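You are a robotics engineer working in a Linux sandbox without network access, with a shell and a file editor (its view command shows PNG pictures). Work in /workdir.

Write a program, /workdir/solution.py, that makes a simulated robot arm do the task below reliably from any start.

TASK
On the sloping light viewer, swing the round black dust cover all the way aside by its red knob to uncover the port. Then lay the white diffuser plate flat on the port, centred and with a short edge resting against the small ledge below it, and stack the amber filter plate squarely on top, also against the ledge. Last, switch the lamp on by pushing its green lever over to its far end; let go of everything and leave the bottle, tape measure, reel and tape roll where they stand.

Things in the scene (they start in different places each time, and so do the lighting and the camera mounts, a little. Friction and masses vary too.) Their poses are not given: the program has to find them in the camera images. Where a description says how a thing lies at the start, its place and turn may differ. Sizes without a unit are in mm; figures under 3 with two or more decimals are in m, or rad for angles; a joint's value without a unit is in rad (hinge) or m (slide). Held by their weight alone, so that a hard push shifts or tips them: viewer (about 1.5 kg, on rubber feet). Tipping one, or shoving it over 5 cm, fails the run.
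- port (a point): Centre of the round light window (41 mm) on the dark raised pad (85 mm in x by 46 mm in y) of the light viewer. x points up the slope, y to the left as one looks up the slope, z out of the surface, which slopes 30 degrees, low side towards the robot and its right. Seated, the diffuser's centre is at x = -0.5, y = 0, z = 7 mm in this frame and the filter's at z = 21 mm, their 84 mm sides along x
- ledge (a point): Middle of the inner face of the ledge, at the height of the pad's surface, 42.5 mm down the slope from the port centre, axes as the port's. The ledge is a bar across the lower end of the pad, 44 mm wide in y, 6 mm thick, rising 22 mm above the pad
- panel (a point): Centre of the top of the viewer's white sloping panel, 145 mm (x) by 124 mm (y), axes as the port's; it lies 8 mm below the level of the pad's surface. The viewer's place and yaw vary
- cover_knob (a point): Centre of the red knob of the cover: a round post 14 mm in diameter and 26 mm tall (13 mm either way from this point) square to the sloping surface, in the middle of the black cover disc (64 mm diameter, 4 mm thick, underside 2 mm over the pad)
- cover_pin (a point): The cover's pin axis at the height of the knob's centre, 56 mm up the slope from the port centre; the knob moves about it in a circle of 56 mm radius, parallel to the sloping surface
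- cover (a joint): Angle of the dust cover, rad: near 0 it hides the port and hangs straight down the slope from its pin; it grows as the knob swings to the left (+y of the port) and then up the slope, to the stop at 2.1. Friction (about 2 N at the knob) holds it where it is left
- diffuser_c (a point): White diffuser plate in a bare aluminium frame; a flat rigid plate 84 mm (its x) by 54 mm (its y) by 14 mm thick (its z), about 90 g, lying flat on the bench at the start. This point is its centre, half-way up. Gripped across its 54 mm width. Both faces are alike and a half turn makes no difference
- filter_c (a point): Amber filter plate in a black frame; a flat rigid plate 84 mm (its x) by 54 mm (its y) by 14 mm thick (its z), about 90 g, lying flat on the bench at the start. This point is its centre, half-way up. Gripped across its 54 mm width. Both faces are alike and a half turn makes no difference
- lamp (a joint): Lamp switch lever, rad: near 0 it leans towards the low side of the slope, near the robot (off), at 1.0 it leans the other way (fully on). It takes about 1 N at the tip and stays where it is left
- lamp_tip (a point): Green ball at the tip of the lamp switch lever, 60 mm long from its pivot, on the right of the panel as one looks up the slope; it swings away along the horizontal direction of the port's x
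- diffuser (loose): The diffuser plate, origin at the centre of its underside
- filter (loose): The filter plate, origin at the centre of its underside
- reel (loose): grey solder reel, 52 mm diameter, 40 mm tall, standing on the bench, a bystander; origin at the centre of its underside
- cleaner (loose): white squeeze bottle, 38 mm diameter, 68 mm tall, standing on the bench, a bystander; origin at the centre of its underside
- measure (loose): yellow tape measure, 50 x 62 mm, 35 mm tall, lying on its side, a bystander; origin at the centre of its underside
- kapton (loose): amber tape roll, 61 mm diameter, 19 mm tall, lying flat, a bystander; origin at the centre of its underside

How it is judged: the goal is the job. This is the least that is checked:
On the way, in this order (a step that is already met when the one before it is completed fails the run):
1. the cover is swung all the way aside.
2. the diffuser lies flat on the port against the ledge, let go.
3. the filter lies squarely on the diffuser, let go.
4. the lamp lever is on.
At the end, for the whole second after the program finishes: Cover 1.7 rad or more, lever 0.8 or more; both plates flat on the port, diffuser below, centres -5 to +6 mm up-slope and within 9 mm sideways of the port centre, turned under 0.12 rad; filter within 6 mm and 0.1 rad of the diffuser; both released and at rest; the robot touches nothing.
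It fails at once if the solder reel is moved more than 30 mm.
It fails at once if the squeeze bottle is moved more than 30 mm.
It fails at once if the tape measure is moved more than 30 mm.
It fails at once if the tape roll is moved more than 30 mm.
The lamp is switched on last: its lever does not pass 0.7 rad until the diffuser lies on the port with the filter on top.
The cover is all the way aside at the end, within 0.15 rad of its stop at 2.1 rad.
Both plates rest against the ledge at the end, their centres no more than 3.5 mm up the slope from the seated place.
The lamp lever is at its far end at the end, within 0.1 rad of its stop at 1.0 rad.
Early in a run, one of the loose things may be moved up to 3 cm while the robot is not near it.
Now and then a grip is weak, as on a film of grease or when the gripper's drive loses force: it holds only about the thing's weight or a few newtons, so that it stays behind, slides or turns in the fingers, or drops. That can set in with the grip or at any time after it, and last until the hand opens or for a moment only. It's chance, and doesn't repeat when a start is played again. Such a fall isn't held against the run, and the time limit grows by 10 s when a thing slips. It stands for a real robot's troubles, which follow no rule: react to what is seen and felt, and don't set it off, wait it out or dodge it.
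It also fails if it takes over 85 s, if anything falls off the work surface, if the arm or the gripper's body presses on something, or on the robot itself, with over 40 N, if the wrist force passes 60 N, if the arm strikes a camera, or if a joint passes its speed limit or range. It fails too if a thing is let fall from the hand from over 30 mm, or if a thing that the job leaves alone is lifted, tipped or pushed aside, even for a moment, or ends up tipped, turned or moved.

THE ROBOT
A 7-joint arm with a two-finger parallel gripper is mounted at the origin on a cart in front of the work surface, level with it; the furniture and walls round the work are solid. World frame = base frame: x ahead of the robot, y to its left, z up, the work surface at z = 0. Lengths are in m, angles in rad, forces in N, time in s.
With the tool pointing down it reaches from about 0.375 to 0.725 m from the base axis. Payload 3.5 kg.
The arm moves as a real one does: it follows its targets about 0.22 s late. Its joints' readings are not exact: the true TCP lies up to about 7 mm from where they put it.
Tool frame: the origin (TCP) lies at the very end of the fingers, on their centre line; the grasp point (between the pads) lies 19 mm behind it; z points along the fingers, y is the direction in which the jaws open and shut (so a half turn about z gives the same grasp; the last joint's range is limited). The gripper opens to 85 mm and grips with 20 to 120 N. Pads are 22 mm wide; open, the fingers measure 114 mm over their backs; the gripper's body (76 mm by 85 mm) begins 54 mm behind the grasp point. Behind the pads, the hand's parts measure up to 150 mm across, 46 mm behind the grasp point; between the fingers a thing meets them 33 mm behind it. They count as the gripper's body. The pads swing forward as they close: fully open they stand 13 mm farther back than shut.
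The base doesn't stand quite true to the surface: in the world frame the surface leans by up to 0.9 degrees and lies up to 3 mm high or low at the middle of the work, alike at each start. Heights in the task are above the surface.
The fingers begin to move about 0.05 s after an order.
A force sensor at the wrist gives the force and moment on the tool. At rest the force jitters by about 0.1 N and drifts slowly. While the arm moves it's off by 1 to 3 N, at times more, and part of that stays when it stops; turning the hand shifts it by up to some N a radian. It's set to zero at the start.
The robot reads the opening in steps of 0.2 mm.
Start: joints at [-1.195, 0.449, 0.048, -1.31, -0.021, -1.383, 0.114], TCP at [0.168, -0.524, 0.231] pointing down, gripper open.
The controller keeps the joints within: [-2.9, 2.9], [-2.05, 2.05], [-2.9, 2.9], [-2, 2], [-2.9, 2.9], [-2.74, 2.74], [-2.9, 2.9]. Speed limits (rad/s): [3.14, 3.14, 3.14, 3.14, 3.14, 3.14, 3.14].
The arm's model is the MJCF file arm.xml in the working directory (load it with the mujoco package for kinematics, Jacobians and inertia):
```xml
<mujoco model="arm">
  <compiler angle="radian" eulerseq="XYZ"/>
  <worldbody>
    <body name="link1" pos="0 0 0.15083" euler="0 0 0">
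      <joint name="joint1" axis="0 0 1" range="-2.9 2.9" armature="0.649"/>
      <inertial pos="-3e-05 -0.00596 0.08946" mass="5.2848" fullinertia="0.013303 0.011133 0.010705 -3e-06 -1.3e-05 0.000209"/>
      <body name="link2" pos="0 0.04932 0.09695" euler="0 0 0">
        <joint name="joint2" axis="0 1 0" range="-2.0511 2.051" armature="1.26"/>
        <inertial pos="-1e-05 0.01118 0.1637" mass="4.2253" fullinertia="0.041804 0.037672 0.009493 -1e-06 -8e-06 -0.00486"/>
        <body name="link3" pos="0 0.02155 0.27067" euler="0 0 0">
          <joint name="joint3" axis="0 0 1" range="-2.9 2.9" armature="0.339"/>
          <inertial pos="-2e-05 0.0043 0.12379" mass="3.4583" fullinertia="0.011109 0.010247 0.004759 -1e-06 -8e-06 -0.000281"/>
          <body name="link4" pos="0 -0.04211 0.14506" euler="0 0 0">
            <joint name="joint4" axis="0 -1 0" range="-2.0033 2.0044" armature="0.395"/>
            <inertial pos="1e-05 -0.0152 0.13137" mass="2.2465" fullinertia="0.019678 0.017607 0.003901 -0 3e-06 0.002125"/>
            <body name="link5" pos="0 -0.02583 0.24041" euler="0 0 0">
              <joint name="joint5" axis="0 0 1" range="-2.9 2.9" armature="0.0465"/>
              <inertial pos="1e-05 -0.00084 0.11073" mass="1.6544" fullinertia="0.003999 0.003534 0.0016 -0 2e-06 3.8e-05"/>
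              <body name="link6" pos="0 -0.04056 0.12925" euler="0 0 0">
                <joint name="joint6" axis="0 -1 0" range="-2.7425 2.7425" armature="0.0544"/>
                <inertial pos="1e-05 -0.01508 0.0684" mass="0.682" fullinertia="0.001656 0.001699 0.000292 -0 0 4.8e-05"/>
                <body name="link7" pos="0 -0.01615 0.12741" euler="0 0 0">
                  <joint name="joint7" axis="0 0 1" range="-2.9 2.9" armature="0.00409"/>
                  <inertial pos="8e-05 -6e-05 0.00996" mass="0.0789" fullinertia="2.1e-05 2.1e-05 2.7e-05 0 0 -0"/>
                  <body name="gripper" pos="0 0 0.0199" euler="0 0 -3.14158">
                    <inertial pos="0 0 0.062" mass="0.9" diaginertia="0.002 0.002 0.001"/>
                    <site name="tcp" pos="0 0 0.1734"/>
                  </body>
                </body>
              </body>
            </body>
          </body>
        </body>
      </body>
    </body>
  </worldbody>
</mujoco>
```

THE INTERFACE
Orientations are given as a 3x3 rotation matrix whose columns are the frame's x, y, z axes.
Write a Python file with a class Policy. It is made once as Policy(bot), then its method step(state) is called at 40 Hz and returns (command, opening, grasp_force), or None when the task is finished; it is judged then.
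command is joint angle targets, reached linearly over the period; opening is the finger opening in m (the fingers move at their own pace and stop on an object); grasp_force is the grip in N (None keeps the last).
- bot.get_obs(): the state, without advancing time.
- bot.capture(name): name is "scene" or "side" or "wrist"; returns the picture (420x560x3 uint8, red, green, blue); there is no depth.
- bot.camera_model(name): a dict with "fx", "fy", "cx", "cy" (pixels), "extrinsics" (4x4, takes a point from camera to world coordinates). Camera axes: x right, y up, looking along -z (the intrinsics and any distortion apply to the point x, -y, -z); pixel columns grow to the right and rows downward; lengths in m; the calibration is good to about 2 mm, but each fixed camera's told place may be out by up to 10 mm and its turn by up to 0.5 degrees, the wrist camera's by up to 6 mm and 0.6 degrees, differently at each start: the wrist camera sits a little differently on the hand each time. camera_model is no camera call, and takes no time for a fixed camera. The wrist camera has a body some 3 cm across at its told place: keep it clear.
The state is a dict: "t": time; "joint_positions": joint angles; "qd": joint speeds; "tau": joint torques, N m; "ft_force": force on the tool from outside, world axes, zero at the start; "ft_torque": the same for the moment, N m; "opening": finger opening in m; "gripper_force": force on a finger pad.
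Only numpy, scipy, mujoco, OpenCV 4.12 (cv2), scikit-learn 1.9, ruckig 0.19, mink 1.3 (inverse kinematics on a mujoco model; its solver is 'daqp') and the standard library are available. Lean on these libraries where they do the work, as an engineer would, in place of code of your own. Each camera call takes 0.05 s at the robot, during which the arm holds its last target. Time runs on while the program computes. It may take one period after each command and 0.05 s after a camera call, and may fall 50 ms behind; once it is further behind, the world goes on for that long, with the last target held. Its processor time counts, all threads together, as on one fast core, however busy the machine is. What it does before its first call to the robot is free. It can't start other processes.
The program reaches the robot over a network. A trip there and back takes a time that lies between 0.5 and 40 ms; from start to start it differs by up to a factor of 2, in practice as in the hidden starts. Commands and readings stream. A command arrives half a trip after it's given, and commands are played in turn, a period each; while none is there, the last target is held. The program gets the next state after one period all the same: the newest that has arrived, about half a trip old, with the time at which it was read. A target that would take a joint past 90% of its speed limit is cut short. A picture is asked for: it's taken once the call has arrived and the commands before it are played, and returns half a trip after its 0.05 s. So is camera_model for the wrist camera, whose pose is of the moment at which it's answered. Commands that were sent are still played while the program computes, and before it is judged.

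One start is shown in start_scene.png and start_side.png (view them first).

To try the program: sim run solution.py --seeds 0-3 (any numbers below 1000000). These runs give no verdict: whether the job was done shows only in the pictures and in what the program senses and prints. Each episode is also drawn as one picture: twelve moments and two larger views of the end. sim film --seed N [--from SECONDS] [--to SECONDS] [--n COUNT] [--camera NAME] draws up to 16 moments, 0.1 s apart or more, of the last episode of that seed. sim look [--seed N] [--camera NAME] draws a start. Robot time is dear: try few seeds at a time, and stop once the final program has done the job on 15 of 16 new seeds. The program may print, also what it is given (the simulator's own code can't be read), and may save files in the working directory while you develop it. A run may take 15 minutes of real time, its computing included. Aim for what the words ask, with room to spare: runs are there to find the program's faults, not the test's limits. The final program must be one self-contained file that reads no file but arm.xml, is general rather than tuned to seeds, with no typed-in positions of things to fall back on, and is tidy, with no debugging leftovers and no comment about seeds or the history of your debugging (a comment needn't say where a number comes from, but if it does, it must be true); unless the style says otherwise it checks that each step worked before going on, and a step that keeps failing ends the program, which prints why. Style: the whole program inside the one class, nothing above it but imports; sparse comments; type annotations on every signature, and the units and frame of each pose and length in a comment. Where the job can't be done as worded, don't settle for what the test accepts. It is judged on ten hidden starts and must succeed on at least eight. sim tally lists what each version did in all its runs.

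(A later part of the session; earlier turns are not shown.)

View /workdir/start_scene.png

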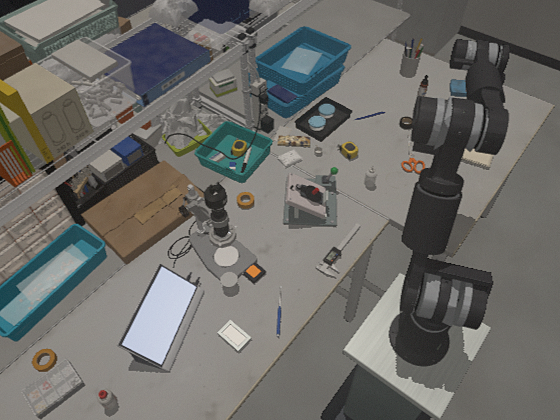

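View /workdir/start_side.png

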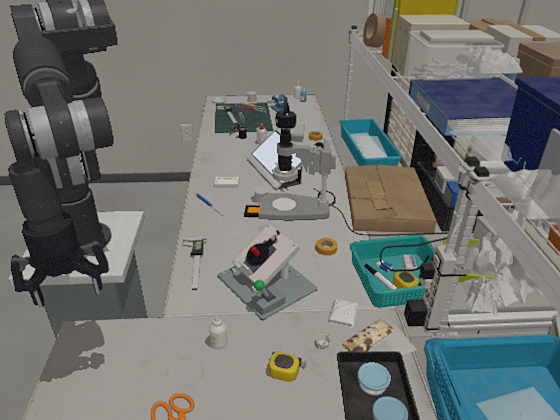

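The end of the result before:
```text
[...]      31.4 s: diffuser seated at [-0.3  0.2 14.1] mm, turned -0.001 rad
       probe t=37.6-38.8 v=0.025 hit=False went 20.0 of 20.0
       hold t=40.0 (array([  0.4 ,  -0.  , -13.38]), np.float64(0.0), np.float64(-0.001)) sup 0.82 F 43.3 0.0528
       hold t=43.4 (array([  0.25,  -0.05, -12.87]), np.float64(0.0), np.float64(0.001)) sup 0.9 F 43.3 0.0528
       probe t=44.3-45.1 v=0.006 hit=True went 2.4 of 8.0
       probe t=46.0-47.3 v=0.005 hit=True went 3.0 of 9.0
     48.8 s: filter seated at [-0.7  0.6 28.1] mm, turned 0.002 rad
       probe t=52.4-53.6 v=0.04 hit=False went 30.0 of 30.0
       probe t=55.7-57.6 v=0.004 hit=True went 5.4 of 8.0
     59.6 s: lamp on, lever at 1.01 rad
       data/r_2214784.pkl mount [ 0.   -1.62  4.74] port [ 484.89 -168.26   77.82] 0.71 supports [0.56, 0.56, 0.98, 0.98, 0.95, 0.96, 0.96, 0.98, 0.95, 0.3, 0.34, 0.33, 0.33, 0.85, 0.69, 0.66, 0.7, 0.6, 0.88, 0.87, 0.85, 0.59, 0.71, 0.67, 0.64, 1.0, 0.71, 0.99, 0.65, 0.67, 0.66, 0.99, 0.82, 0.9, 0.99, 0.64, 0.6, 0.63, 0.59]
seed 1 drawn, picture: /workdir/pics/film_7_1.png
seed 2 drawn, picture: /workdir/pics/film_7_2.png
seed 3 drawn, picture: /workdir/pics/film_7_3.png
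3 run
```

```bash
cd /workdir; sed -i 's/P.draw(2,260/P.draw(1.5,260/; s/fx=2,fy=2/fx=1.5,fy=1.5/; s/sheet(ims,4)/sheet(ims,5)/' dev/show.py; python dev/show.py data/r_2215166.pkl $(seq 2 17)
```

View /tmp/m.png

```text
2 [ 561.286 -120.121   78.998    0.841   -0.523    0.013] 0.91
3 [ 561.236 -120.109   79.017    0.84    -0.523    0.013] 0.88
4 [ 560.656 -120.411   79.849    0.842   -0.524    0.012] 0.9
6 [472.403 248.329  12.132  -0.206   0.      0.   ] 0.96
7 [472.047 249.473  11.51   -0.201   0.      0.   ] 0.85
8 [471.596 249.406  31.97    2.943  -0.      0.   ] 0.76
9 [ 547.09  -136.504  128.688    0.838   -0.524    0.014] 0.85
10 [ 549.811 -133.429   86.097    0.839   -0.524    0.013] 0.74
11 [ 549.632 -133.338  108.796    0.846   -0.566   -0.025] 0.83
12 [ 556.42  -127.31    89.06     0.833   -0.524    0.016] 0.81
13 [ 556.124 -126.572   91.112    0.844   -0.541   -0.004] 0.81
14 [ 550.059 -133.457  108.352    0.842   -0.556   -0.004] 0.91
15 [ 556.737 -127.557   89.113    0.836   -0.524    0.015] 0.76
16 [ 556.375 -126.258   91.068    0.835   -0.554    0.017] 0.77
17 [ 549.956 -133.336  108.119    0.841   -0.564   -0.005] 0.88
```

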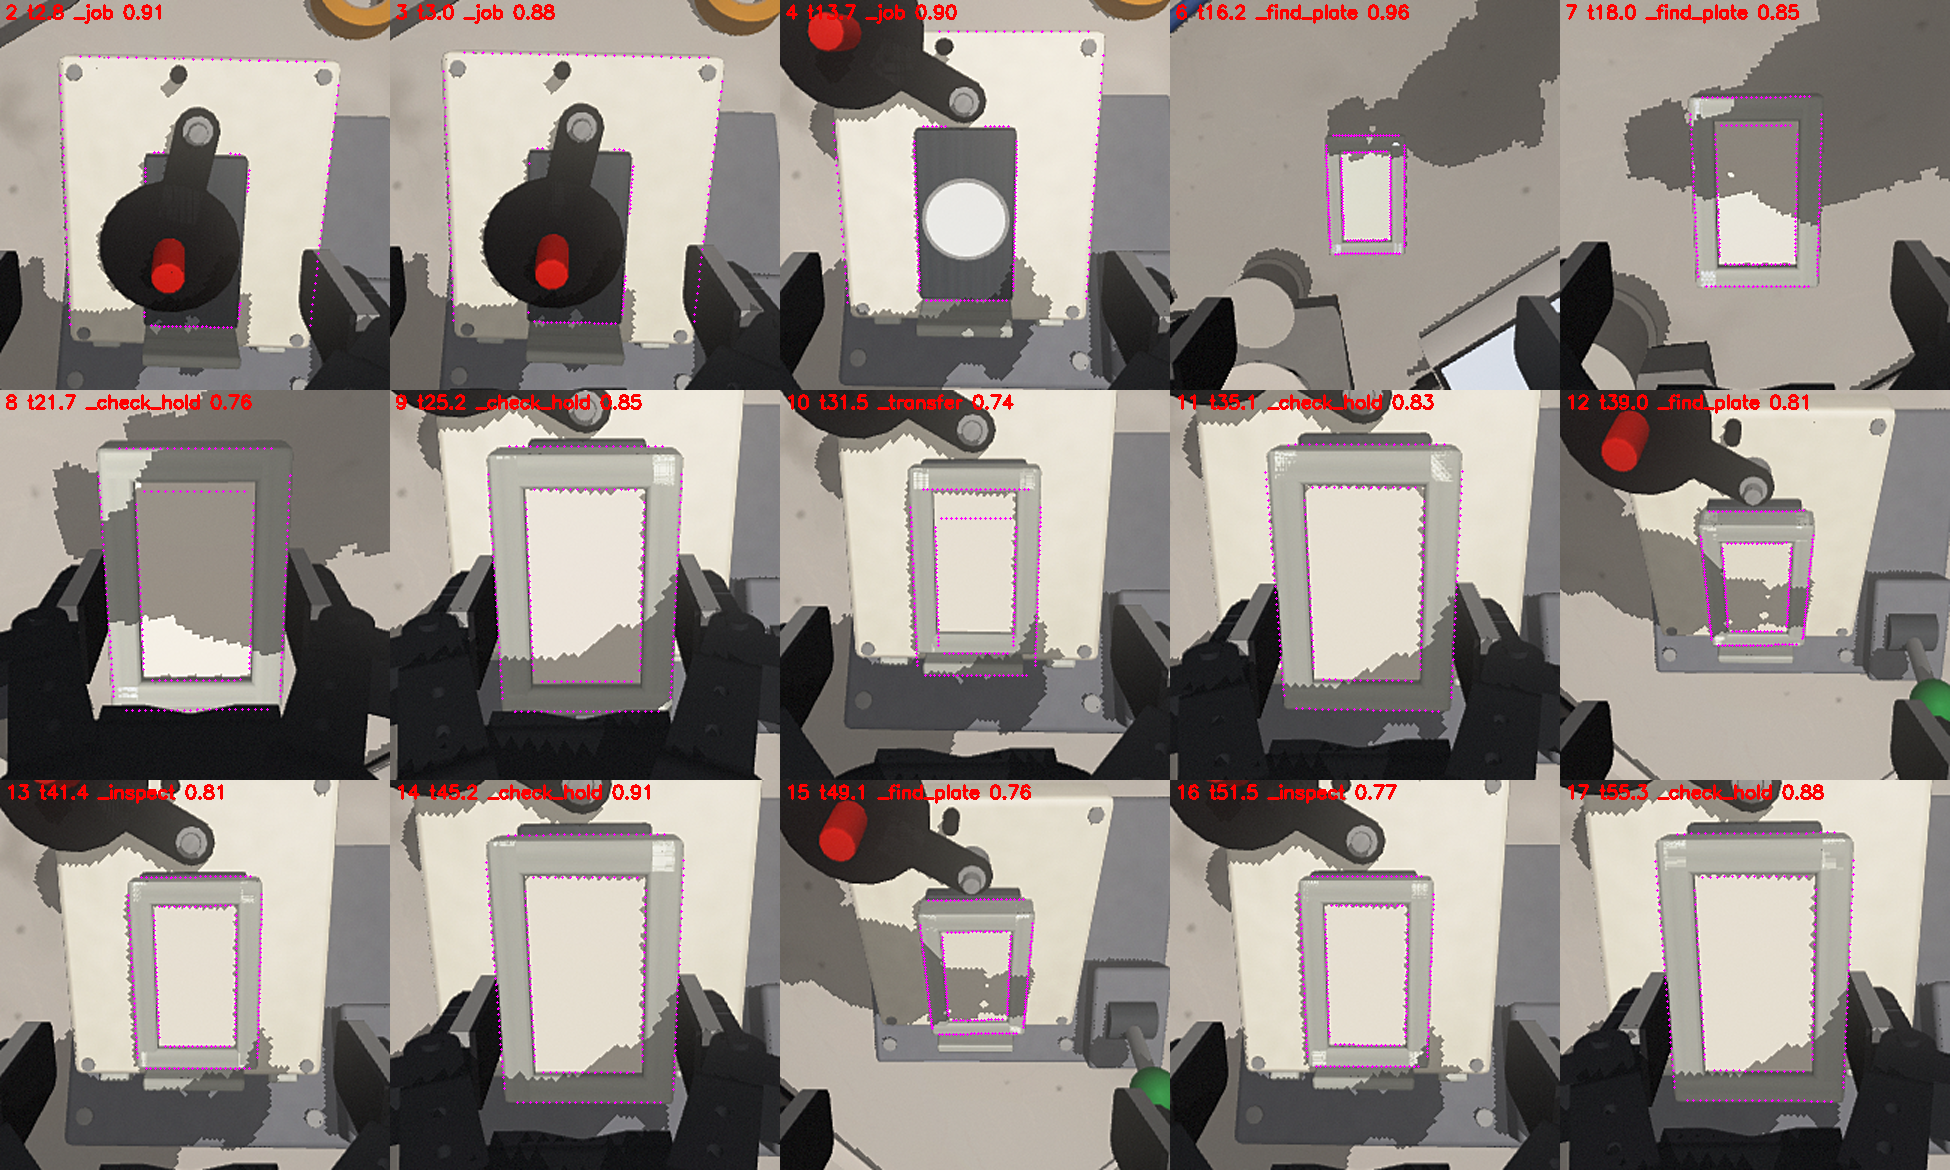

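```bash
cd /workdir; cat > dev/ed.py <<'E'
class Ed:
    def __init__(s,f='/workdir/solution.py'):s.f=f;s.s=open(f).read()
    def rep(s,a,b):
        assert a in s.s,a
        s.s=s.s.replace(a,b)
    def between(s,a,b,new):
        i=s.s.index(a);j=s.s.index(b,i);s.s=s.s[:i]+new+s.s[j:]
    def save(s):open(s.f,'w').write(s.s)
E
python - <<'E'
import sys;sys.path[:0]=['dev']
from ed import Ed
e=Ed()
e.between("        def contrast(inside","    def _calibrate(",'''        def evidence(inside: np.ndarray, outside: np.ndarray) -> np.ndarray:
            """Contrast of the right sign, levelling off at 1; dark parts are expected to show much of it."""
            ratio = (inside - outside) / (np.minimum(inside, outside) + 10)
            ratio = np.maximum(np.where(signs == 0, np.abs(ratio), signs * ratio), 0)
            return ratio / (ratio + np.where(signs < 0, 0.3, 0.08))

        def smeared(spots: np.ndarray) -> np.ndarray:
            return np.mean([self._sample(grey, spots + k * along[:, None]) for k in (-2, 0, 2)], axis=0)

        def misses(x: np.ndarray) -> np.ndarray:
            """Pixel gaps along the normals, under a Cauchy loss, and the prior."""
            gaps = ((self._project(shot, self._apply(moved(x), points)) - targets) * out)[rows].sum(axis=1)
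            scale = span / 3
            return np.concatenate([np.sign(gaps) * scale * np.sqrt(np.log1p((gaps / scale) ** 2)), x])

        x = np.zeros(6)
        for stage, span in enumerate((4.0, 3.0, 2.0, 1.5)):  # pixels
            pixels = self._project(shot, self._apply(moved(x), points))
            along = self._project(shot, self._apply(moved(x), points + 1e-4 * tangents)) - pixels
            along /= np.linalg.norm(along, axis=1, keepdims=True)
            out = along[:, ::-1] * [-1, 1]
            visible = self._sample(shot.free, pixels) > 0
            if stage == 0:
                shifts = np.mgrid[-reach:reach + 1, -reach:reach + 1].reshape(2, -1).T
                spots = pixels[:, None] + shifts
                votes = evidence(*(self._sample(grey, spots + k * out[:, None]) for k in (-1.5, 1.5)))
                pixels += shifts[(votes * self._sample(shot.free, spots))[visible].sum(axis=0).argmax()]
            steps = np.arange(-span - 1, span + 1.1, 0.25)
            profile = smeared(pixels[:, None] + steps[:, None] * out[:, None])
            steps, slope = steps[4:-4], np.abs(profile[:, 2:-6] - profile[:, 6:-2])
            strength = evidence(profile[:, :-8], profile[:, 8:])
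            strength[:, [0, -1]] = 0
            strength[:, 1:-1] *= slope[:, 1:-1] >= np.maximum(slope[:, :-2], slope[:, 2:])
            best = (strength * np.exp(-(steps / span) ** 2)).argmax(axis=1)
            targets = pixels + steps[best, None] * out
            rows = visible & (strength[np.arange(len(best)), best] > 0.2)
            if rows.sum() < 12:
                return guess, 0.0
            fit = least_squares(misses, x, max_nfev=10)
            x = fit.x
        rows[rows] = np.abs(fit.fun[:-6]) < 0.63  # a gap of one pixel
        lengthwise = np.abs(tangents[:, 0]) > 0.7
        shares = [rows[way].sum() / max(visible[way].sum(), 0.6 * way.sum()) for way in (lengthwise, ~lengthwise)]
        return moved(x), float(np.sqrt(np.prod(shares)))

''')
e.rep("support: the share of the edges that were found there.","support: the share of the edges found there, lengthwise and crosswise ones counting alike.")
e.between("    def _fit_plate(","    def _search(",'''    def _fit_plate(self, shot: Shot, name: str, guess: np.ndarray, depth: float, reach: int) -> tuple[np.ndarray, float]:
        """World pose (m) of a plate within reach pixels of the guessed one, and its support.

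        depth (m) is the doubt along its normal. It keeps the guessed tilt unless another fits clearly better.
        """
        def fit(start: np.ndarray, tilt: float) -> tuple[np.ndarray, float]:
            eye = self._apply(np.linalg.inv(start), shot.eye[:3, 3])
            edges = [self._outline(self.PANE, -0.0025, -0.001, eye, 1),  # recessed, so its near edge is the frame's
                     self._outline(self.PLATE - 0.001, -0.0005, -0.0135, eye, -1 if name == "filter" else 0)]
            if name == "diffuser":
                top = self._outline(self.PLATE - 0.001, -0.0005, -0.0005, eye, 0)
                edges.append(top[edges[1][:, 2] < -0.01])
            return self._fit(shot, start, np.vstack(edges), [0.005, 0.005, depth, tilt, tilt, 0.05], reach)

        flat = fit(guess, 0.0005)
        if flat[1] > 0.65:
            return flat
        tilted = max((fit(guess @ self._turn(y=pitch), 0.05) for pitch in (-0.2, 0.0, 0.2)), key=lambda fit: fit[1])
        return tilted if tilted[1] > flat[1] + 0.15 else flat

''')
e.rep("shot.tool @ expected, 0.0005, 14)","shot.tool @ expected, 0.001, 20)").__class__
e.rep("pose, 0.001)\n                for plane","pose, 0.001, 12)\n                for plane")
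e.between("            fits = [self._fit_plate(shot, name, pose, depth)","            if support < 0.5:\n                return None\n            change",'''            plate, support = self._fit_plate(shot, name, guess, depth, 20)
            if support < 0.75:
                fits = [self._fit_plate(shot, name, pose, 0.001, 20) for pose in self._search(shot, name, guess, 0.05, 0.002)[:1]]
                plate, support = max([(plate, support + 0.05), *fits], key=lambda fit: fit[1])
''')
e.rep('''        mask = r > 2.3 * np.maximum(g, b) + 10 if colour == "red" else g > 1.4 * np.maximum(r, b) + 6
''','''        if colour == "red":
            mask = (r > 1.4 * np.maximum(g, b) + 10) & (np.abs(g - b) < 0.3 * (r - g))
        else:
            mask = g > 1.4 * np.maximum(r, b) + 6
''')
e.save()
E
cat > dev/ev.py <<'E'
import sys;sys.path[:0]=['/workdir/dev']
from off import *
P=Off();r=np.random.default_rng(0);ims=[]
for fn in sys.argv[1:]:
  d=pickle.load(open(fn,'rb'));port=d['shots'][-1]['port'];P.port=port;print(fn)
  for i,s in enumerate(d['shots'][:int(19)]):
    sh=P.Shot(*s['shot']);F=[f for f in d['fits'] if f['i']==i and '_fit_plate' in f['by']]
    if not F:continue
    f=max(F,key=lambda f:f['sup']);T=f['T'].copy();name='filter' if f['edges'][:,6].min()<0 else 'diffuser'
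    loc=np.linalg.inv(port)@T;held=s['opening']<.06
    z=-sh.tool[:3,2] if held else (port[:3,2] if T[2,2]<.95 else np.array([0,0,1.]));y=np.cross(z,T[:3,0]);y/=np.linalg.norm(y);T[:3,:3]=np.c_[np.cross(y,z),y,z]
    far=sh.tool[2,3]>.17;ref=sh.tool if held else port if T[2,2]<.95 else np.eye(4)
    if not held and T[2,2]<.95 and abs(loc[0,3])>.005: T=port@P._shift(0,0,.014)
    o=[];t=time.time()
    for k in range(8):
        g=T@P._shift(*r.uniform(-1,1,3)*[.006,.003,.003])@P._turn(z=r.uniform(-.05,.05))
        A,su=P._fit_plate(sh,name,g,.001,12 if far else 20);o.append(np.r_[(np.linalg.inv(ref)@A)[:3,3]*1e3,su,np.arccos(min(1,A[:3,2]@z))])
    o=np.array(o);print(f"{i:2d} {name[0]} {'hand' if held else 'far ' if far else 'near'}",np.median(o,0).round(2),'ptp',np.ptp(o,axis=0).round(2),round((time.time()-t)/8,2))
    if name[0]=='d':ims.append(P.draw(1.5,230,f'{i} {su:.2f}'))
sheet(ims[:36],6)
E
python dev/ev.py data/r_*.pkl; sed -i 's/round(a,2) for a,b in r\[:3\]/len(r)/; s/xyz(r\[0\]\[1\])/xyz(r[0])/; s/for k,(a,b) in enumerate/for k,b in enumerate/' /tmp/t.py; python /tmp/t.py > /tmp/o.txt; head -4 /tmp/o.txt; grep -c None /tmp/o.txt; python dev/ev.py data/r_*.pkl >/dev/null
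python - <<'E'
import pickle,numpy as np
d=pickle.load(open('/workdir/data/r_2214863.pkl','rb'))
for st,q,o in d['log']:
    if 53.2<st['t']<55.2 and round(st['t']*40)%2==0:print(round(st['t'],2),st['ft_force'].round(1),end=' ')
E
```

View /tmp/m.png

```text
data/r_2212025.pkl
 6 d far  [431.05 323.41  13.99   0.85   0.  ] ptp [1.82 0.16 4.72 0.08 0.  ] 0.06
 7 d near [428.9  324.7   14.78   0.97   0.  ] ptp [0.25 0.07 0.77 0.02 0.  ] 0.07
 8 d hand [  0.81  -0.02 -15.78   0.97   0.  ] ptp [0.18 0.01 0.73 0.01 0.  ] 0.07
 9 d hand [  0.46   0.02 -15.23   0.88   0.  ] ptp [9.82 0.23 1.86 0.27 0.  ] 0.09
10 d near [-0.76  0.29 13.81  0.89  0.  ] ptp [2.84 0.53 4.62 0.07 0.  ] 0.06
12 f far  [484.38 109.03  15.36   0.98   0.  ] ptp [0.56 0.42 2.75 0.02 0.  ] 0.04
13 f near [483.82 110.99  16.1    0.98   0.  ] ptp [0.35 0.21 0.99 0.05 0.  ] 0.07
14 f hand [  1.2   -0.07 -15.68   0.9    0.  ] ptp [0.18 0.01 0.72 0.   0.  ] 0.06
15 f hand [  0.86  -0.04 -15.86   0.9    0.  ] ptp [0.15 0.02 0.69 0.   0.  ] 0.06
16 f near [-0.9   0.93 28.73  0.99  0.  ] ptp [0.18 0.02 0.56 0.01 0.  ] 0.06
data/r_2214784.pkl
 6 d far  [456.05 227.03  12.83   0.91   0.  ] ptp [0.77 0.28 3.06 0.02 0.  ] 0.05
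 7 d near [454.98 228.41  13.25   0.86   0.  ] ptp [2.08 0.3  3.5  0.16 0.  ] 0.06
 8 d hand [  2.8   -0.06 -16.24   0.97   0.  ] ptp [0.23 0.01 1.05 0.01 0.  ] 0.06
 9 d hand [  2.46  -0.05 -16.78   0.95   0.  ] ptp [0.14 0.01 0.75 0.01 0.  ] 0.06
10 d near [-0.33  0.24 14.11  0.85  0.  ] ptp [0.2  0.02 1.   0.08 0.  ] 0.06
12 f far  [457.29 122.55  17.14   1.     0.  ] ptp [0.48 0.05 2.38 0.   0.  ] 0.04
13 f near [456.07 123.67  15.95   0.99   0.  ] ptp [0.22 0.06 0.87 0.   0.  ] 0.07
14 f hand [  0.27  -0.   -12.55   0.9    0.  ] ptp [0.08 0.01 0.51 0.04 0.  ] 0.07
15 f hand [  0.18  -0.06 -12.69   0.89   0.  ] ptp [0.19 0.02 0.7  0.04 0.  ] 0.07
16 f near [-0.51  0.6  28.56  1.    0.  ] ptp [0.27 0.01 0.6  0.   0.  ] 0.07
data/r_2214863.pkl
 6 d far  [414.65 337.29  14.03   0.97   0.  ] ptp [0.41 0.14 1.89 0.   0.  ] 0.05
 7 d near [413.07 337.51  14.24   0.98   0.  ] ptp [0.22 0.09 0.87 0.03 0.  ] 0.07
 8 d hand [  0.73  -0.05 -14.76   0.89   0.  ] ptp [0.24 0.02 0.8  0.06 0.  ] 0.07
 9 d hand [  0.27  -0.05 -14.57   0.92   0.  ] ptp [0.29 0.05 0.97 0.06 0.  ] 0.08
10 d near [-0.86 -0.06 14.18  0.92  0.  ] ptp [0.27 0.08 0.95 0.05 0.  ] 0.08
12 f far  [444.21 122.66  15.65   1.     0.  ] ptp [0.48 0.41 2.27 0.   0.  ] 0.04
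13 f near [442.98 122.84  15.77   1.     0.  ] ptp [0.21 0.11 0.79 0.   0.  ] 0.06
14 f hand [  0.44  -0.03 -12.97   0.99   0.  ] ptp [0.08 0.01 0.21 0.   0.  ] 0.07
15 f hand [  0.25   0.01 -12.88   0.99   0.  ] ptp [0.16 0.01 0.28 0.   0.  ] 0.05
16 f near [-0.82 -0.63 29.39  1.    0.  ] ptp [0.16 0.01 0.63 0.   0.  ] 0.06
data/r_2215166.pkl
 6 d far  [472.1  248.39  12.4    0.93   0.  ] ptp [0.86 0.26 2.65 0.05 0.  ] 0.06
 7 d near [470.1  250.    14.13   0.9    0.  ] ptp [2.38 0.8  4.29 0.19 0.  ] 0.08
 8 d hand [  3.22  -0.05 -16.98   0.99   0.  ] ptp [0.17 0.03 0.47 0.01 0.  ] 0.07
 9 d hand [  3.    -0.1  -16.65   0.96   0.  ] ptp [0.21 0.05 0.89 0.11 0.  ] 0.06
10 d near [-0.61 -0.4  13.03  0.87  0.  ] ptp [0.16 0.04 0.65 0.02 0.  ] 0.07
11 d hand [ 11.29  -0.21 -12.87   0.93   0.  ] ptp [9.75 0.07 1.03 0.36 0.03] 0.13
12 d far  [-1.54 -1.22 12.68  0.87  0.  ] ptp [1.64 0.12 1.75 0.05 0.  ] 0.05
13 d near [-0.96 -0.81 13.04  0.88  0.  ] ptp [2.99 0.53 5.03 0.13 0.  ] 0.07
14 d hand [ 12.02  -0.23 -14.42   0.95   0.  ] ptp [0.1  0.05 0.62 0.04 0.  ] 0.08
15 d far  [-1.38 -1.65 13.11  0.89  0.  ] ptp [9.4  0.09 1.32 0.23 0.  ] 0.06
16 d near [-0.55 -0.77 12.3   0.94  0.  ] ptp [0.24 0.07 0.86 0.02 0.  ] 0.07
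17 d hand [ 11.61  -0.29 -14.59   0.91   0.  ] ptp [0.06 0.02 0.27 0.02 0.  ] 0.08
18 d far  [-0.63 -1.63 13.9   0.91  0.  ] ptp [1.2  0.05 1.38 0.04 0.  ] 0.06
[[ 0.1 -1.5  2.5  1.8 -4.2  2.9  5.   0.1 -2.2  0.   3.8  0.  -0.1 -5.   4.1  0.  -0.1  2.2  3.3 -1.8  1.4 -2.8  1.  -3.8  1.   3.4 -3.2 -1.7 -4.6 -2.1]
 [-1.7 -1.6 -2.2 -2.1  3.1  2.3 -0.3 -5.   1.1  0.  -1.5  0.  -0.8 -1.7  0.9  0.  -3.7 -0.  -2.6 -4.1  2.6 -1.4  1.  -1.5  2.3 -1.1 -1.  -0.7  2.1 -3.6]
 [ 4.6  3.7  0.4  7.1  0.2  2.6  3.8  0.2 -0.   0.  -0.3  0.   4.8  1.2  3.   0.  -0.5 -1.4  3.9  2.3 -2.3  6.7  2.4  3.4  6.3  0.5  2.6 -1.6  0.1  2.8]
 [ 1.   1.   1.   1.   1.   1.   1.   1.   1.   0.   1.   0.   1.   1.   1.   0.   1.   1.   1.   1.   1.   1.   1.   1.   1.   1.   1.   1.   1.   1. ]] [-0.0179 -0.713   1.8806  0.9   ] [2.6989 2.0189 2.4504 0.3   ]
0
53.21 [-0.   0.1 -0. ] 53.26 [-0.1  0.2 -0.1] 53.31 [ 0.1 -0.1 -0.2] 53.36 [-0.1 -0.1 -0. ] 53.41 [ 0.1  0.2 -0. ] 53.46 [-0.1  0.1 -0.3] 53.51 [-0.1  0.1 -0.5] 53.56 [-0.1 -0.  -0.4] 53.61 [-0.5  0.5 -0.6] 53.66 [-0.1  0.3 -0.2] 53.71 [0.4 0.2 0.1] 53.76 [ 0.5  0.2 -0. ] 53.81 [ 0.3  0.2 -0. ] 53.86 [-0.1  0.  -0.2] 53.91 [-0.  -0.  -0.2] 53.96 [-0.8 -0.6 -0.6] 54.01 [-0.3 -0.7 -0.7] 54.06 [-1.9  0.5  0. ] 54.11 [-2.3  0.4  0.1] 54.16 [-4.3 -0.1  2.9] 54.21 [-5.1 -0.7  4.8] 54.26 [-2.5 -1.9  4. ] 54.31 [-1.  -1.8  2. ] 54.36 [-0.9 -1.7  2.2] 54.41 [ 0.3 -0.6 -0. ] 54.46 [ 0.2  0.2 -0.7] 54.51 [ 0.4  0.8 -0.3] 54.56 [-0.4  0.3 -0.1] 54.61 [ 0.3 -0.1 -0.3] 54.66 [ 0.   0.9 -0.4] 54.71 [ 0.2  0.1 -0.1] 54.76 [ 0.2 -0.2 -0.3] 54.81 [-0.2  0.4 -1.1] 54.86 [-0.3  0.3 -0.1] 54.91 [-0.4 -0.2 -0.5] 54.96 [-0.1 -0.3  0.5] 55.01 [-0.1 -0.3  0.4] 55.06 [-0.3  0.   0.1] 55.11 [-0.1 -0.4  0.1] 55.16 [-0.7 -0.3 -0.1]
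```

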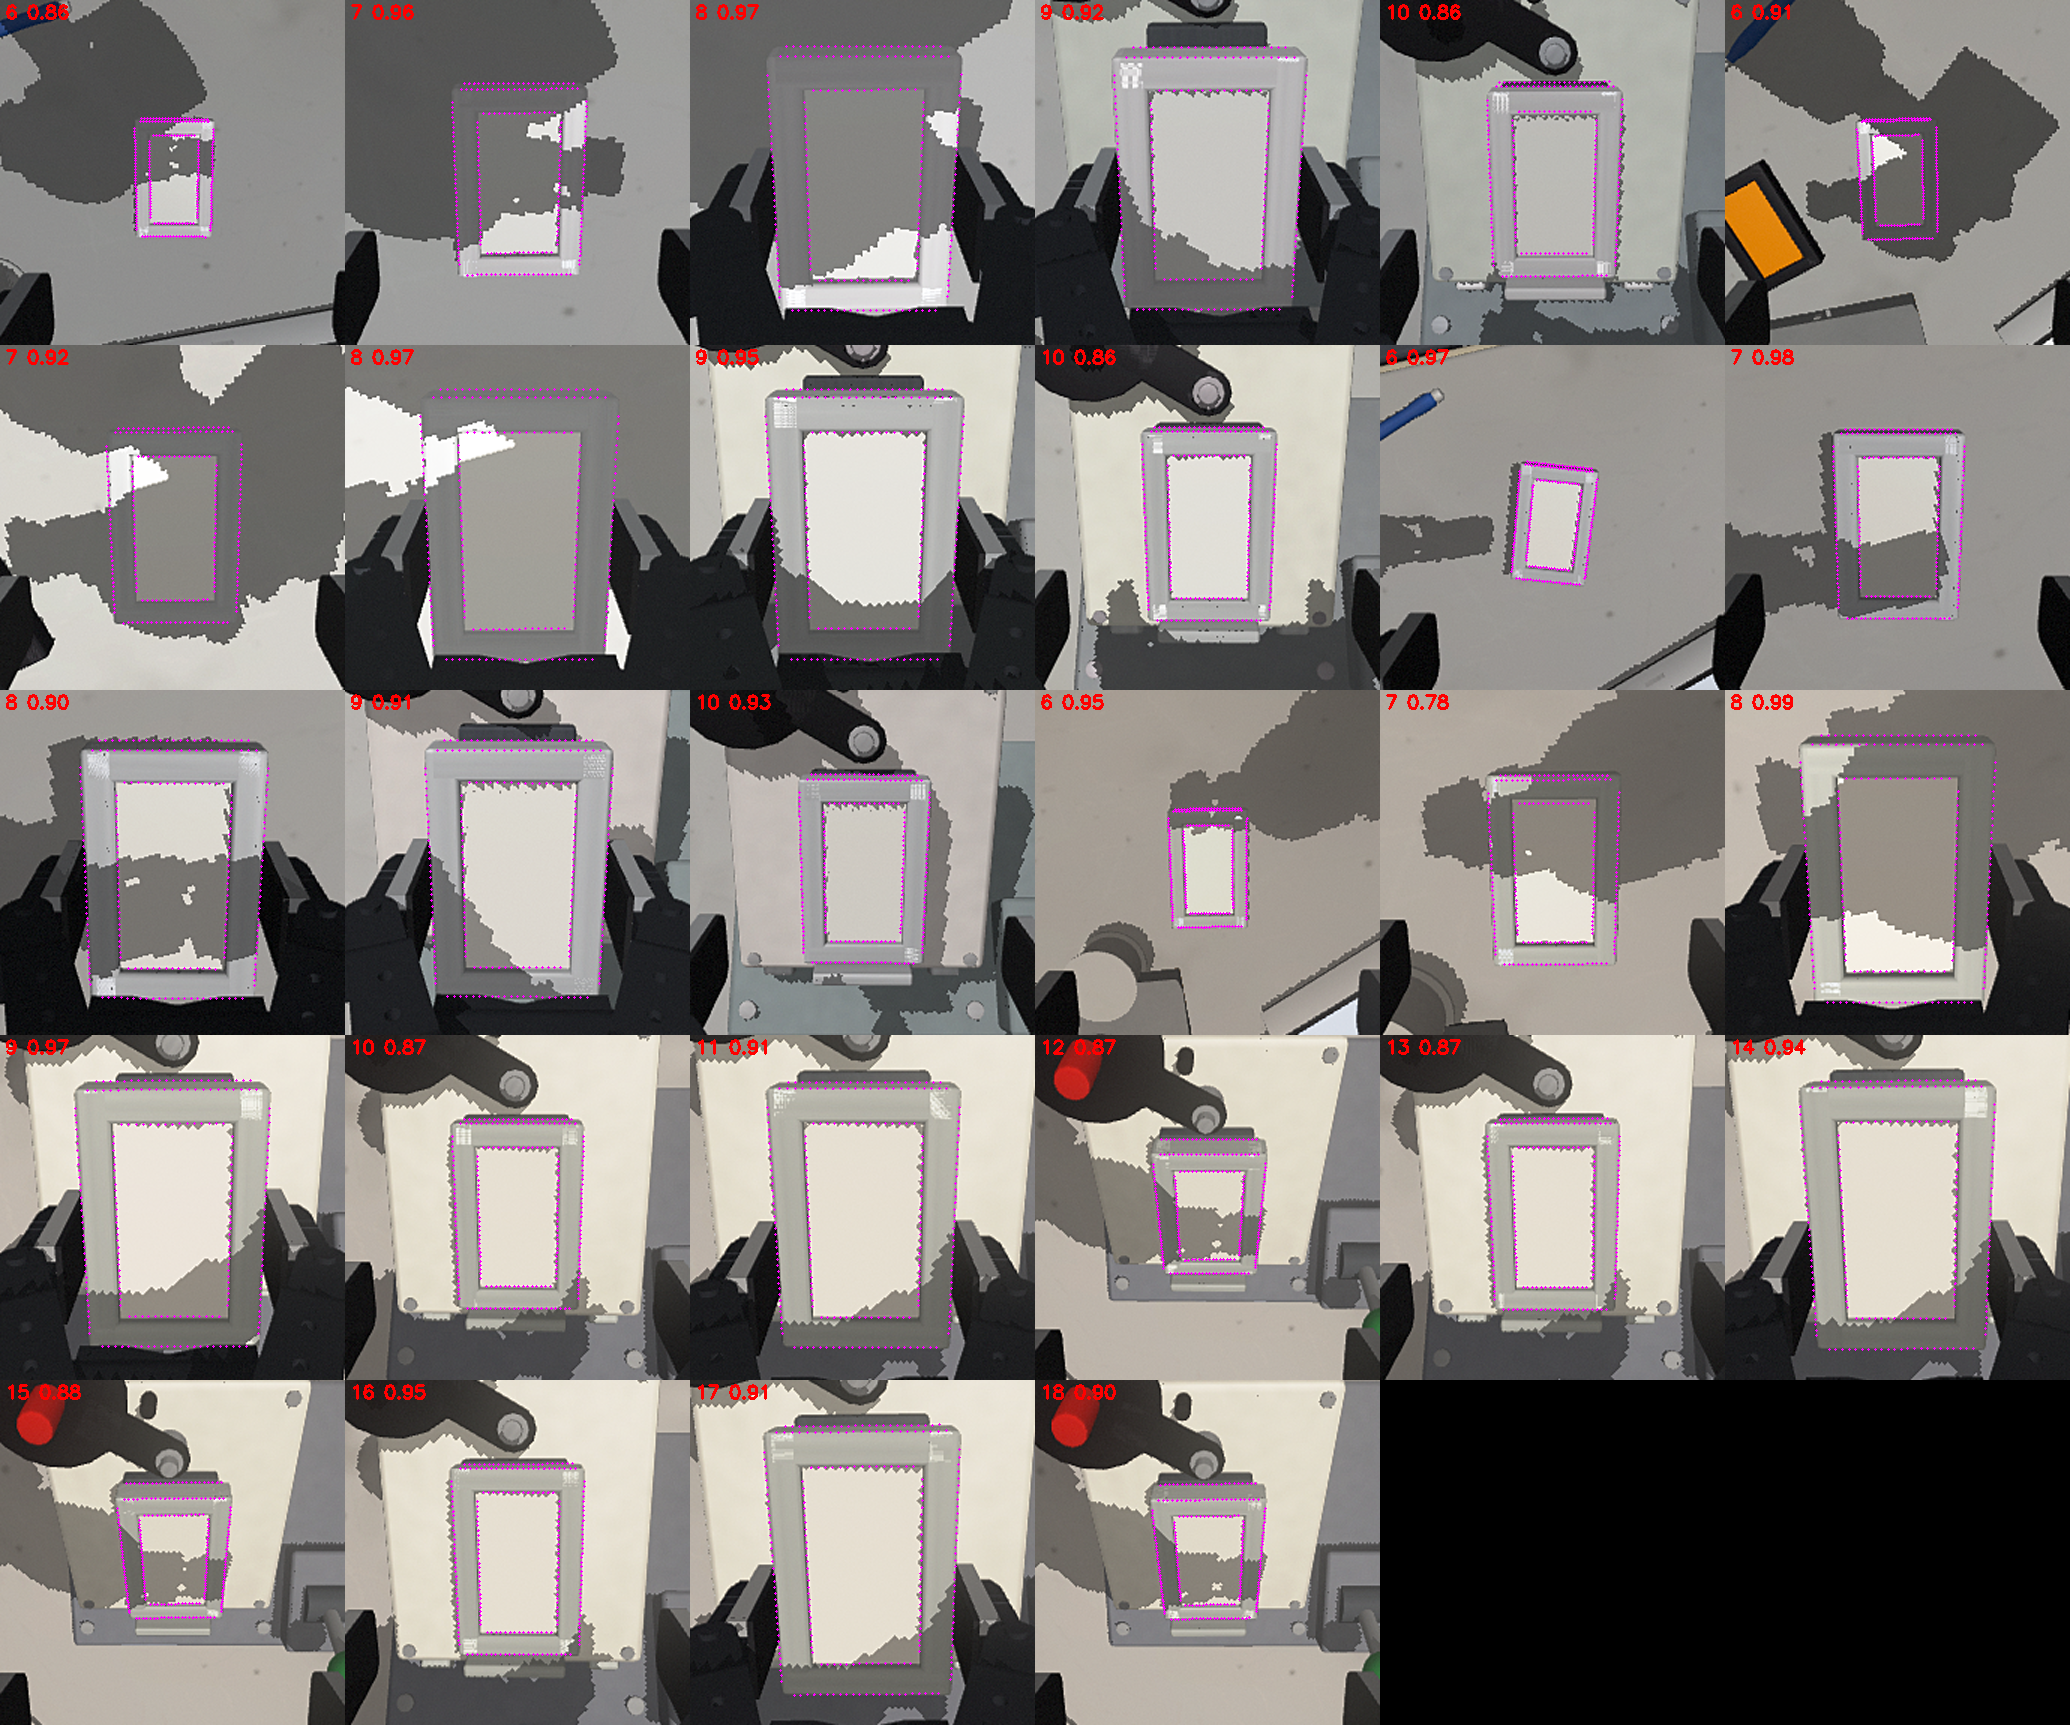

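```bash
cd /workdir; python - <<'E'
import sys;sys.path[:0]=['dev']
from ed import Ed
e=Ed()
e.rep("def fit(start: np.ndarray, tilt: float) ->","def fit(start: np.ndarray, tilt: float, reach: int) ->")
e.between("        flat = fit(guess, 0.0005)","    def _search(",'''        def best(*fits: tuple[np.ndarray, float]) -> tuple[np.ndarray, float]:
            return max(fits, key=lambda result: result[1])

        flat = fit(guess, 0.0005, reach)
        if 0.3 < flat[1] < 0.95:  # the parallel edges at the ends are easily mistaken for one another
            flat = best(flat, fit(flat[0], 0.0005, reach),
                        *(fit(flat[0] @ self._shift(x, 0, 0), 0.0005, 1) for x in (-0.01, -0.0025, 0.0025, 0.01)))
        if flat[1] > 0.7:
            return flat
        tilted = best(*(fit(guess @ self._turn(y=pitch), 0.05, reach) for pitch in (-0.2, 0.0, 0.2)))
        return tilted if tilted[1] > flat[1] + 0.15 else flat

''')
e.rep("self.COVER_ARM, self.KNOB_RADIUS, 4.0)","self.COVER_ARM, self.KNOB_RADIUS, 0.0)")
e.rep("self.LEVER_ARM, self.BALL_RADIUS, 3.0)","self.LEVER_ARM, self.BALL_RADIUS, 1.0)")
e.rep("radius: float, force: float) -> Steps:","radius: float, roll: float) -> Steps:")
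e.between("        handle gives its world pose","        self.opening = 2 * (radius",'''        handle gives its world pose (m) at an angle, y the way to push; arm and radius are in m.
        roll is 1 if it rolls up the pad: the pad then rises with it, lest friction lock it.
        """
        play = 0.007  # either side of the handle, m

        def hand(angle: float, lead: float = play) -> np.ndarray:
            depth = 0.005 + roll * radius * (stop - angle)  # of the fingertips below the handle's centre, m
            return handle(angle) @ self._shift(0, lead, -depth) @ self.FLIP

''')
e.rep("self._travel(hand(start, 0.0, 0.025))","self._travel(handle(start) @ self._shift(0, 0, 0.022) @ self.FLIP, hand(start))")
e.rep("self._guard(2 * force)","self._guard(8.0)").__class__
e.rep("0.004 / arm), 0.004, force)","0.004 / arm), 0.004, 3.0)")
e.between("        yield from self._move(self._over_seat(seat, held, 0.004, 0.004)","    def _find_plate(",'''        underside = seat[2, 3] - self.PLATE[2]
        height = max(0.010 - underside, 0.005)  # clear of the cover's hub, yet below the top of the ledge, m
        yield from self._move(self._over_seat(seat, held, 0.004, height), 0.08)
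        yield from self._settle()
        felt = yield from self._probe(self._over_seat(seat, held, -0.003, height), 0.006, 2.5)
        touch = np.linalg.inv(self.port @ seat) @ self._here() @ held
        ledge = touch[0, 3] if felt else 0.0  # plate centre up the slope from its seat, m
        yield from self._move(self._over_seat(seat, held, ledge + 0.0015, 0.004), 0.025)
        yield from self._settle()
        yield from self._probe(self._over_seat(seat, held, ledge + 0.0015, -0.003), 0.006, 2.5)
        touch = np.linalg.inv(self.port @ seat) @ self._here() @ held
        yield from self._probe(self._over_seat(seat, held, ledge - 0.0005, touch[2, 3] + 0.0004), 0.006, 3.0)

''')
e.rep("Lowers the held plate (tool frame, m) onto its seat (port frame, m) and slides it to the ledge.","Feels for the ledge, then for the seat (port frame, m), with the held plate (tool frame, m).")
e.rep("self._over_seat(seat, held, 0.004, 0.052","self._over_seat(seat, held, 0.004, 0.052")
e.rep("self._check_hold(name, taken, 0.004, 0.08)","self._check_hold(name, taken, 0.004, 0.1)")
e.rep("self._check_hold(name, held, 0.015, 0.25)","self._check_hold(name, held, 0.008, 0.25)")
e.rep("None if it has moved over slide (m) or tilt (rad).","None if it has sunk by slide (m) or tilted by tilt (rad).")
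e.rep("if np.linalg.norm(change[:3, 3]) < slide and","if abs(change[2, 3]) < slide and")
e.rep("        if support > 0.75:\n            self.mount","        if support > 0.65:\n            self.mount");e.rep("return support > 0.75","return support > 0.65")
e.save()
E
python dev/ev.py data/r_*.pkl | awk '{print}' | cut -c1-120 | grep ' d '
cat > /tmp/t6.py <<'E'
import sys;sys.path[:0]=['/workdir/dev']
from off import *
P=Off();sh=pickle.load(open(glob.glob('data/sv_*')[0],'rb'))[0]
M0=np.linalg.inv(P._fk(sh[2]['st']['joint_positions']))@sh[2]['cam']['extrinsics']
f0=P._fit;L=[]
def f(*a):r=f0(*a);L.append(round(r[1],2));return r
P._fit=f
for fn in sorted(glob.glob('data/w_*')):
    P.mount=M0;L.clear();P._calibrate(P.load(dict(sh[2],im=cv2.imread(fn)[...,::-1].copy())));print(L,end=' ')
E
python /tmp/t6.py; sed -i 's/held,/held,/' dev/mock.py; python dev/mock.py 6
```

```text
 6 d far  [431.01 323.4   14.05   0.85   0.  ] ptp [1.54 0.15 3.93 0.06 0.  ] 0.27
 7 d near [428.9  324.7   14.78   0.97   0.  ] ptp [0.25 0.07 0.77 0.02 0.  ] 0.06
 8 d hand [  0.81  -0.02 -15.78   0.97   0.  ] ptp [0.18 0.01 0.73 0.01 0.  ] 0.06
 9 d hand [  0.46   0.05 -15.28   0.92   0.  ] ptp [0.19 0.07 0.89 0.04 0.  ] 0.36
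10 d near [-0.87  0.17 13.35  0.91  0.  ] ptp [0.42 0.3  1.64 0.05 0.  ] 0.34
 6 d far  [456.08 227.02  12.69   0.93   0.  ] ptp [0.51 0.18 1.99 0.04 0.  ] 0.34
 7 d near [454.01 228.55  14.8    0.93   0.  ] ptp [0.14 0.02 0.54 0.02 0.  ] 0.35
 8 d hand [  2.8   -0.06 -16.24   0.97   0.  ] ptp [0.23 0.01 1.05 0.01 0.  ] 0.08
 9 d hand [  2.46  -0.05 -16.74   0.95   0.  ] ptp [0.1  0.01 0.49 0.01 0.  ] 0.32
10 d near [-0.26  0.24 14.52  0.9   0.  ] ptp [0.07 0.01 0.4  0.04 0.  ] 0.35
 6 d far  [414.65 337.29  14.03   0.97   0.  ] ptp [0.41 0.14 1.89 0.   0.  ] 0.05
 7 d near [413.07 337.51  14.24   0.98   0.  ] ptp [0.22 0.09 0.87 0.03 0.  ] 0.08
 8 d hand [  0.66  -0.06 -14.52   0.9    0.  ] ptp [0.24 0.02 0.8  0.05 0.  ] 0.32
 9 d hand [  0.29  -0.05 -14.62   0.92   0.  ] ptp [0.29 0.05 0.93 0.05 0.  ] 0.34
10 d near [-0.88 -0.08 14.11  0.94  0.  ] ptp [0.08 0.03 0.26 0.03 0.  ] 0.35
 6 d far  [472.26 248.34  11.89   0.96   0.  ] ptp [0.62 0.18 1.8  0.06 0.  ] 0.28
 7 d near [469.89 250.18  15.14   0.94   0.  ] ptp [0.28 0.28 1.41 0.05 0.  ] 0.32
 8 d hand [  3.22  -0.05 -16.98   0.99   0.  ] ptp [0.17 0.03 0.47 0.01 0.  ] 0.07
 9 d hand [  3.04  -0.1  -16.76   0.97   0.  ] ptp [0.21 0.03 0.81 0.01 0.  ] 0.1
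10 d near [-0.62 -0.4  13.04  0.88  0.  ] ptp [0.07 0.03 0.29 0.01 0.  ] 0.32
11 d hand [ 11.26  -0.21 -12.69   0.91   0.  ] ptp [0.2  0.09 1.52 0.14 0.  ] 0.23
12 d far  [-0.92 -1.27 13.34  0.9   0.  ] ptp [0.88 0.08 0.92 0.07 0.  ] 0.32
13 d near [-0.96 -0.8  13.04  0.89  0.  ] ptp [0.39 0.06 1.2  0.03 0.  ] 0.36
14 d hand [ 12.01  -0.24 -14.34   0.95   0.  ] ptp [0.1  0.05 0.62 0.04 0.  ] 0.25
15 d far  [-1.21 -1.66 13.21  0.91  0.  ] ptp [0.59 0.06 0.78 0.03 0.  ] 0.32
16 d near [-0.56 -0.75 12.24  0.94  0.  ] ptp [0.24 0.07 0.86 0.02 0.  ] 0.34
17 d hand [ 11.62  -0.29 -14.61   0.91   0.  ] ptp [0.04 0.02 0.18 0.01 0.  ] 0.37
18 d far  [-0.59 -1.64 13.95  0.93  0.  ] ptp [0.66 0.04 0.76 0.04 0.  ] 0.31
[0.67, 0.63, 1.0] [0.63, 0.59, 1.0] [0.98, 0.99, 0.98] [0.59, 0.55, 0.96] [1.0, 0.58, 1.0] [0.83, 0.67, 0.83] [0.94, 0.62, 0.94] [0.95, 0.63, 0.99] [1.0, 0.65, 1.0] [0.67, 0.55, 0.74] [0.99, 0.99, 0.99] [0.5, 0.53, 0.71] [0.65, 0.62, 0.99] [1.0, 0.58, 1.0] [0.99, 0.67, 0.99] [0.7, 0.7, 0.44] [0.99, 1.0, 0.99] [1.0, 1.0, 0.67] [0.99, 0.62, 0.99] [0.89, 0.77, 0.95] [1.0, 1.0, 0.42] [0.58, 0.53, 0.96] [1.0, 0.62, 1.0] [0.73, 0.51, 0.77] [0.63, 0.59, 0.95] [0.77, 0.63, 0.77] [0.98, 0.65, 0.99] [0.95, 0.94, 0.95] [0.99, 0.63, 0.98] [0.96, 0.67, 0.95] 
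Traceback (most recent call last):
  File "/workdir/dev/mock.py", line 27, in <module>
    c=p.step(dict(t=t,joint_positions=Q[-10],qd=(Q[-10]-Q[-11 if len(Q)>10 else -10])*40,ft_force=np.zeros(3),opening=o,gripper_force=40))
  File "/workdir/solution.py", line 77, in step
    next(self.job)
    ~~~~^^^^^^^^^^
  File "/workdir/solution.py", line 91, in _job
    yield from self._find_viewer()
  File "/workdir/solution.py", line 113, in _find_viewer
    offsets = self._blobs(shot, "red", self._knob(0.07))
  File "/workdir/solution.py", line 604, in _blobs
    r, g, b = cv2.split(shot.rgb.astype(np.float32))
                        ^^^^^^^^^^^^^^^
AttributeError: 'NoneType' object has no attribute 'astype'
```

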